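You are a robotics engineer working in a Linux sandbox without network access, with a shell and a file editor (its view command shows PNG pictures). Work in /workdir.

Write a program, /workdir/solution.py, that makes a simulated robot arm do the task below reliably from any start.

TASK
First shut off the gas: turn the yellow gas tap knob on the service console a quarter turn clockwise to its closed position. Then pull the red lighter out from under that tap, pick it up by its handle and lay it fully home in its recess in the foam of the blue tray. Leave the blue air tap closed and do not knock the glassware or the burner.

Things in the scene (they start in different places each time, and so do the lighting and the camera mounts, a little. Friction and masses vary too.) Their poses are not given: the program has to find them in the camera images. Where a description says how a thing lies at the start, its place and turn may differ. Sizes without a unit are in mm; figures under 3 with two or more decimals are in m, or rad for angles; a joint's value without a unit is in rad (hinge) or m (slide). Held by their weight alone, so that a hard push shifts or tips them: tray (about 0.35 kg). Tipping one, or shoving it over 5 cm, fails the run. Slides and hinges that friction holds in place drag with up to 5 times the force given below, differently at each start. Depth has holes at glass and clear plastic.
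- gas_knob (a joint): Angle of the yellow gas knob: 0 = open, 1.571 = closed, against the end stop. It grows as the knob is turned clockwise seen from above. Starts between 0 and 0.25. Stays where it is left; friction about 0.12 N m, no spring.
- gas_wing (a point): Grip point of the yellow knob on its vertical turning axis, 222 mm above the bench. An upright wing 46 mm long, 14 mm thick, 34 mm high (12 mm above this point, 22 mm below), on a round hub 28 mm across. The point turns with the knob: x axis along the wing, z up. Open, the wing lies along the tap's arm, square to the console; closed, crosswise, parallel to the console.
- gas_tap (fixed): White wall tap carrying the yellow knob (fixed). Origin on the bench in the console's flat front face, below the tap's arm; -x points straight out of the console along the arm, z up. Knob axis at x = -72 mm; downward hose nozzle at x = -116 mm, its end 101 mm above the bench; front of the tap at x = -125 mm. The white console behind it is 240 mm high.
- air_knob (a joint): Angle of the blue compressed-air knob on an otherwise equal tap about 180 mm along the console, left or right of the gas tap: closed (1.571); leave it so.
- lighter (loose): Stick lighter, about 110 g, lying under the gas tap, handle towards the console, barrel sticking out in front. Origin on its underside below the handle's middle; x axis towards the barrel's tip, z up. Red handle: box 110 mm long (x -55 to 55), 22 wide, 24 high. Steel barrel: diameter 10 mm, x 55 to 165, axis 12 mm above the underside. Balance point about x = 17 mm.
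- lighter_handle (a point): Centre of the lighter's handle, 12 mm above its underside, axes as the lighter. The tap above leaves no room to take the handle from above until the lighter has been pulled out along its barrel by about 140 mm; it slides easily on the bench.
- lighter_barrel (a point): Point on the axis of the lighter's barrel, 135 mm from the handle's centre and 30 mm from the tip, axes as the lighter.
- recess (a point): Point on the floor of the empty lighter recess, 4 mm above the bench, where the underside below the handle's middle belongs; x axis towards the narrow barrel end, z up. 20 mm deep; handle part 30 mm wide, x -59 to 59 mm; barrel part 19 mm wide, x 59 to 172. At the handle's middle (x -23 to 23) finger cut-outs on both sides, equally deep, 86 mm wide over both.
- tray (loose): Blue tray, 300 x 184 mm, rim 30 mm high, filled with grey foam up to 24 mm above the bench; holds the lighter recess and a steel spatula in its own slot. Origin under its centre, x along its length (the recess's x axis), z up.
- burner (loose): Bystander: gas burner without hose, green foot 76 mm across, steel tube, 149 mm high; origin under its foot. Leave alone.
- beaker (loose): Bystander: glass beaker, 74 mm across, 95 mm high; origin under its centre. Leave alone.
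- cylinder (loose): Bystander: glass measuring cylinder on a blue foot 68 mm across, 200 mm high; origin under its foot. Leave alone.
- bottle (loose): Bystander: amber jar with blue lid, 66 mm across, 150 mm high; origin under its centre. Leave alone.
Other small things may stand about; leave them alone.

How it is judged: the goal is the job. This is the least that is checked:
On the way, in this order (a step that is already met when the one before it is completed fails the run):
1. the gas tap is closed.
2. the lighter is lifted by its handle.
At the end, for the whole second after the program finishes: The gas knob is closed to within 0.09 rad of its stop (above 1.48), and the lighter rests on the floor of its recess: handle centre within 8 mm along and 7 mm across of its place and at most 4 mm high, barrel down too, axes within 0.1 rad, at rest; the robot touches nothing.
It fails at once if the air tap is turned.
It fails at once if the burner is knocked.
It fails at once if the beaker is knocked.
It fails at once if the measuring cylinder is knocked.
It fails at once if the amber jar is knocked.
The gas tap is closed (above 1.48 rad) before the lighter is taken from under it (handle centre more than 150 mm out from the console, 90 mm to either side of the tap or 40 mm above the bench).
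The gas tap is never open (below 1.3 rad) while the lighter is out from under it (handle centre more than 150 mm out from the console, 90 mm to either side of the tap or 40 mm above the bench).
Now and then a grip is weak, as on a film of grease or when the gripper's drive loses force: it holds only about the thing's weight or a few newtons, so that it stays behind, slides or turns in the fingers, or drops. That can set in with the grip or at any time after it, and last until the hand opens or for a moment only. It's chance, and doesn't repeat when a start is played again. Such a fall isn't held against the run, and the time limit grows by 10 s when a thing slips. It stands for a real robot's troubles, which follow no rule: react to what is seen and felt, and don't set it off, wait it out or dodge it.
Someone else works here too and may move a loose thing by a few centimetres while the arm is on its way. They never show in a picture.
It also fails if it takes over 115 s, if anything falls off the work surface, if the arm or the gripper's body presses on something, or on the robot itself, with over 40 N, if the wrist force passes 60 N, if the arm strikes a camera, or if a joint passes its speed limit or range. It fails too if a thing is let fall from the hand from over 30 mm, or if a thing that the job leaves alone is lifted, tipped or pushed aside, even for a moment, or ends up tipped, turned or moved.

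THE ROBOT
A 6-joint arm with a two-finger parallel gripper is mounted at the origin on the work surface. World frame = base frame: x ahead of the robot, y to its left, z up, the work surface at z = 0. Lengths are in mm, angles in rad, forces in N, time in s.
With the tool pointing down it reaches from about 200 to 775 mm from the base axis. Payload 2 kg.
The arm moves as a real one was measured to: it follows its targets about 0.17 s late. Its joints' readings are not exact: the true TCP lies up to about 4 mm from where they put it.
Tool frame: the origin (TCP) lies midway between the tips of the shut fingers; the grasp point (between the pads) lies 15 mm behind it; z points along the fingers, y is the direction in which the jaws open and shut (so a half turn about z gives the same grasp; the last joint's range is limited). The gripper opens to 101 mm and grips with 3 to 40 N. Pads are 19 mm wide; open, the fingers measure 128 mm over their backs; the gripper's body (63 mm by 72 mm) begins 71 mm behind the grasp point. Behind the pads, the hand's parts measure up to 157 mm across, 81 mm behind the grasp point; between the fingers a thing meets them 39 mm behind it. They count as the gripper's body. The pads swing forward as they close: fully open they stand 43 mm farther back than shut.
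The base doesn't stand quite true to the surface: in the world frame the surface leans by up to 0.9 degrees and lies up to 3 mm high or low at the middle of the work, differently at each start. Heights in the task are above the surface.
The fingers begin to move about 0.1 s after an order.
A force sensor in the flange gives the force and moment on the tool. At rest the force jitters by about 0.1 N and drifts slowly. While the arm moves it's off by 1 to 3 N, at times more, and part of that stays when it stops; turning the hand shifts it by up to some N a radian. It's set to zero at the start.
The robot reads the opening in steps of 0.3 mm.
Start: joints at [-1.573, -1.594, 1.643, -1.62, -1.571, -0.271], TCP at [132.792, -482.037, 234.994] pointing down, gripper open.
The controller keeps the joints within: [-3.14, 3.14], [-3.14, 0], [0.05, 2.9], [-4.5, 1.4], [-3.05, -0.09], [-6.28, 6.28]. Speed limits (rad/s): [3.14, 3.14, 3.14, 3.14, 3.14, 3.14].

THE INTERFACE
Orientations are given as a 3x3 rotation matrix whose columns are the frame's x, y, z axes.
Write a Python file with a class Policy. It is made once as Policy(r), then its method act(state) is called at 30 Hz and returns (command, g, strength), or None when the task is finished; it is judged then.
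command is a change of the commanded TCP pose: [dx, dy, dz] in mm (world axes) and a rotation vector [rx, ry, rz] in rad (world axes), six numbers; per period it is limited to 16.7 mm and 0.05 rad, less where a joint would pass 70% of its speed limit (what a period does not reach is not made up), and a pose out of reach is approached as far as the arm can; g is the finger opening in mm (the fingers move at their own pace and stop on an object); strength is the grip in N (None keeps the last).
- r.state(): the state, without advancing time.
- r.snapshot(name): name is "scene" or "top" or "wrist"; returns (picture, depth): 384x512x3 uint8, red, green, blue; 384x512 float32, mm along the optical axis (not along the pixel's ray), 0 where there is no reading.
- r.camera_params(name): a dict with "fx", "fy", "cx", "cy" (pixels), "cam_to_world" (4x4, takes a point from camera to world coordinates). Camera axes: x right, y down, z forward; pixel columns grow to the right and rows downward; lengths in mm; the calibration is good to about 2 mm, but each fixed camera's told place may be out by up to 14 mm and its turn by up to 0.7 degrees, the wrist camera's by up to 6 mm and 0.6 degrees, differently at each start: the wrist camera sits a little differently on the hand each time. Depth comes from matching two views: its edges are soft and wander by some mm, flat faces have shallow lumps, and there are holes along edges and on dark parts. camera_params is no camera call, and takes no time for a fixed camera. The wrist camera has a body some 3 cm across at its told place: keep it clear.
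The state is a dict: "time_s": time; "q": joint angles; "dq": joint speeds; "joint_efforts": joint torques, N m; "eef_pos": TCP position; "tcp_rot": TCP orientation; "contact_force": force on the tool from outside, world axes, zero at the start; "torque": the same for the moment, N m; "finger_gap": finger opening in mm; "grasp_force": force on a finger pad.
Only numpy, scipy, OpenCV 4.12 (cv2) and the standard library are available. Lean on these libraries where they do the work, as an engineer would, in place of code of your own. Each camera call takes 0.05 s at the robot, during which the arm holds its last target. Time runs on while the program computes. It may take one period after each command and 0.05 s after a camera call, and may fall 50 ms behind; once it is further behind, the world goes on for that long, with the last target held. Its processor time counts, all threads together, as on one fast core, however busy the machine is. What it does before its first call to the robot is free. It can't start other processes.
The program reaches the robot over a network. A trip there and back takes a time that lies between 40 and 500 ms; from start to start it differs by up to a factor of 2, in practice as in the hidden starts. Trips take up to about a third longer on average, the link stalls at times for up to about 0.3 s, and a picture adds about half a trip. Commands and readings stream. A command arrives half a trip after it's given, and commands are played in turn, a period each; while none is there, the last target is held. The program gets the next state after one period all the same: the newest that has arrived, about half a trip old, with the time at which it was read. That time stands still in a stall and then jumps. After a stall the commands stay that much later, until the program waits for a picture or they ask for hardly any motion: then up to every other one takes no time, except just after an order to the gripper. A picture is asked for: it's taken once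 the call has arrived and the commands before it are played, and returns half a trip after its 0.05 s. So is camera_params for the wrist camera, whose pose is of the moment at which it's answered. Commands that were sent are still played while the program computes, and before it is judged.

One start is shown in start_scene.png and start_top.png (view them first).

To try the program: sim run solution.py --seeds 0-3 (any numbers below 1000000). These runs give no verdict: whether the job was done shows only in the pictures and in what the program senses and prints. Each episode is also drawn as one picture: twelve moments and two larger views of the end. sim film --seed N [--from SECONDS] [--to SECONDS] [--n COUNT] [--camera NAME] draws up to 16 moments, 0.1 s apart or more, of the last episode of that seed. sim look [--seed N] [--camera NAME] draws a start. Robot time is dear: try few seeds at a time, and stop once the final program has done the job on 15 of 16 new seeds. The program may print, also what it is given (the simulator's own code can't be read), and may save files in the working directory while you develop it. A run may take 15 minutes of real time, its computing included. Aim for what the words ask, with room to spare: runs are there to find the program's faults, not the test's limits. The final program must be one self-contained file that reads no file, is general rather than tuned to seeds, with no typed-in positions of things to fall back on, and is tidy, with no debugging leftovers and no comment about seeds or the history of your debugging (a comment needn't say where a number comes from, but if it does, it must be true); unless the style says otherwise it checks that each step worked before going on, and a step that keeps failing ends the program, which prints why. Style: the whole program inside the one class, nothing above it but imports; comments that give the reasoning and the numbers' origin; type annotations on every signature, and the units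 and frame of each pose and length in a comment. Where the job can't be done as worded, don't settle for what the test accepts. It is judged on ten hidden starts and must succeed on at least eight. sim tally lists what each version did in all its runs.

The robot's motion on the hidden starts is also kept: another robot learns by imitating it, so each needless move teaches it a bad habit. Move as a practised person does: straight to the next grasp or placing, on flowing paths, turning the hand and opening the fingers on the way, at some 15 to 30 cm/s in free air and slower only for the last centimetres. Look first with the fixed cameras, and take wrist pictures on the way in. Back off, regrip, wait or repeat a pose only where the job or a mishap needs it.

View /workdir/start_scene.png

View /workdir/start_top.png

```bash
cd /workdir; ls -la; sim --help; sim run --help; sim look --help; sim film --help; nproc; python3 -c "import numpy,scipy,cv2;print(numpy.__version__,scipy.__version__,cv2.__version__)"; pip list 2>/dev/null
```

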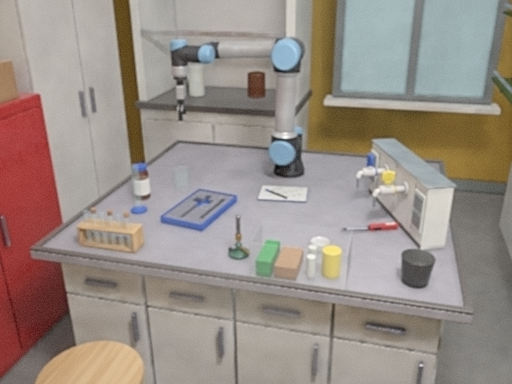

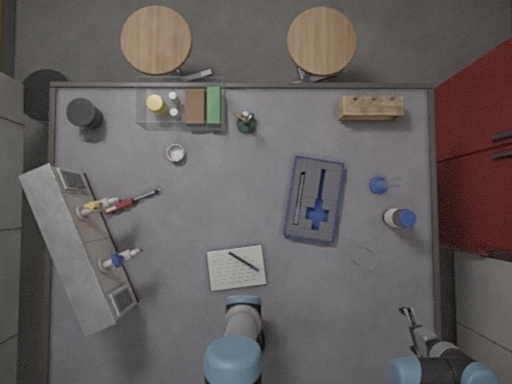

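```text
total 552
drwxr-xr-x  3 agent agent   4096 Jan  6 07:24 .
drwxr-xr-x 23 root  root    4096 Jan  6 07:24 ..
drwxr-xr-x  2 agent agent   4096 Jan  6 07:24 pics
-rw-r--r--  1 agent agent 281808 Jan  1  1970 start_scene.png
-rw-r--r--  1 agent agent 269700 Jan  1  1970 start_top.png
usage: sim [-h] {run,look,film,tally} ...

positional arguments:
  {run,look,film,tally}

options:
  -h, --help            show this help message and exit
usage: sim run [-h] [--seeds SEEDS] [--film] program

positional arguments:
  program

options:
  -h, --help     show this help message and exit
  --seeds SEEDS
  --film
usage: sim look [-h] [--seed SEED] [--camera CAMERA]

options:
  -h, --help       show this help message and exit
  --seed SEED
  --camera CAMERA
usage: sim film [-h] [--seed SEED] [--from START] [--to STOP] [--n N]
                [--camera CAMERA]

options:
  -h, --help       show this help message and exit
  --seed SEED
  --from START
  --to STOP
  --n N
  --camera CAMERA
4
2.3.5 1.16.1 4.12.0
```

```bash
cd /workdir; mkdir -p data; cat > grab.py <<'E'
import numpy as np, pickle, time, os
class Policy:
    def __init__(s,r):
        s.r=r; d={}
        d['s0']=r.state()
        for n in ('top','scene','wrist'):
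            d[n]=r.snapshot(n); d[n+'_p']=r.camera_params(n)
            print(n,r.state()['time_s'],d[n+'_p'])
        print(d['s0'])
        i=len([f for f in os.listdir('/workdir/data') if f.startswith('g')])
        pickle.dump(d,open(f'/workdir/data/g{i}_{os.getpid()}.pkl','wb'))
    def act(s,st): return None
E
time sim run grab.py --seeds 0-0; ls data pics; time sim look --seed 1 --camera top
```

```text
seed 0: ran (2.41 s)
  peaks (forces smoothed over 0.04 s; joint_speed as a share of its limit): {'wrist_N': 0.02, 'joint_speed': 0.0}
  printed:
    top 0.2333 {'fx': 347.7528212150845, 'fy': 347.7528212150845, 'cx': 257.8932253266384, 'cy': 190.42712374602237, 'cam_to_world': array([[ 5.42496659e-03, -9.98443608e-01,  5.55061371e-02,
             5.01182727e+02],
           [-9.99934365e-01, -4.85618043e-03,  1.03770186e-02,
            -4.75878338e+01],
           [-1.00913200e-02, -5.55587890e-02, -9.98404420e-01,
             1.30542754e+03],
           [ 0.00000000e+00,  0.00000000e+00,  0.00000000e+00,
             1.00000000e+00]])}
    scene 0.5417 {'fx': 507.1072479095437, 'fy': 507.1072479095437, 'cx': 253.86585676653573, 'cy': 188.385274615033, 'cam_to_world': array([[-2.69201437e-01,  3.64159187e-01, -8.91582118e-01,
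             2.28537087e+03],
           [ 9.62832466e-01,  1.22915641e-01, -2.40510682e-01,
             4.33429032e+02],
           [ 2.20052135e-02, -9.23190030e-01, -3.83713355e-01,
             8.98724109e+02],
           [ 0.00000000e+00,  0.00000000e+00,  0.00000000e+00,
             1.00000000e+00]])}
    wrist 1.025 {'fx': 299.54878462002694, 'fy': 299.54878462002694, 'cx': 255.88387425022464, 'cy': 190.97489840642922, 'cam_to_world': array([[-9.64421706e-01, -2.43143458e-01, -1.03788405e-01,
             1.73435075e+02],
           [-2.64367619e-01,  8.85901202e-01,  3.81167710e-01,
            -5.62636009e+02],
           [-7.32162573e-04,  3.95044706e-01, -9.18661605e-01,
             4.07296770e+02],
           [ 0.00000000e+00,  0.00000000e+00,  0.00000000e+00,
             1.00000000e+00]])}
    {'time_s': 0.0, 'q': array([-1.573308, -1.593912,  1.643424, -1.6203  , -1.5708  , -0.271332]), 'dq': array([ 1.91284362e-04, -4.77810350e-04, -1.08143092e-03,  3.03740255e-05,
           -9.97024142e-04, -2.42249762e-05]), 'joint_efforts': array([-1.16233174e-01, -2.12819009e+01, -2.25410911e+01, -2.42440595e+00,
            1.26148639e-02,  2.47246232e-03]), 'eef_pos': array([ 132.78849681, -482.02859447,  234.98785124]), 'tcp_rot': array([[ 2.65594317e-01, -9.64084882e-01, -3.65227935e-06],
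           [-9.64084882e-01, -2.65594317e-01,  8.33599451e-06],
           [-9.00663092e-06,  1.30711454e-06, -1.00000000e+00]]), 'contact_force': array([0., 0., 0.]), 'torque': array([-4.62620944e-05, -6.50922448e-04,  3.93749758e-04]), 'grasp_force': 0.0, 'finger_gap': 100.87899999999999}
1 run
data:
g0_892.pkl

pics:
picture: /workdir/pics/look_1.png

real	0m12.721s
user	0m0.060s
sys	0m0.013s

real	0m7.162s
user	0m0.058s
sys	0m0.024s
```

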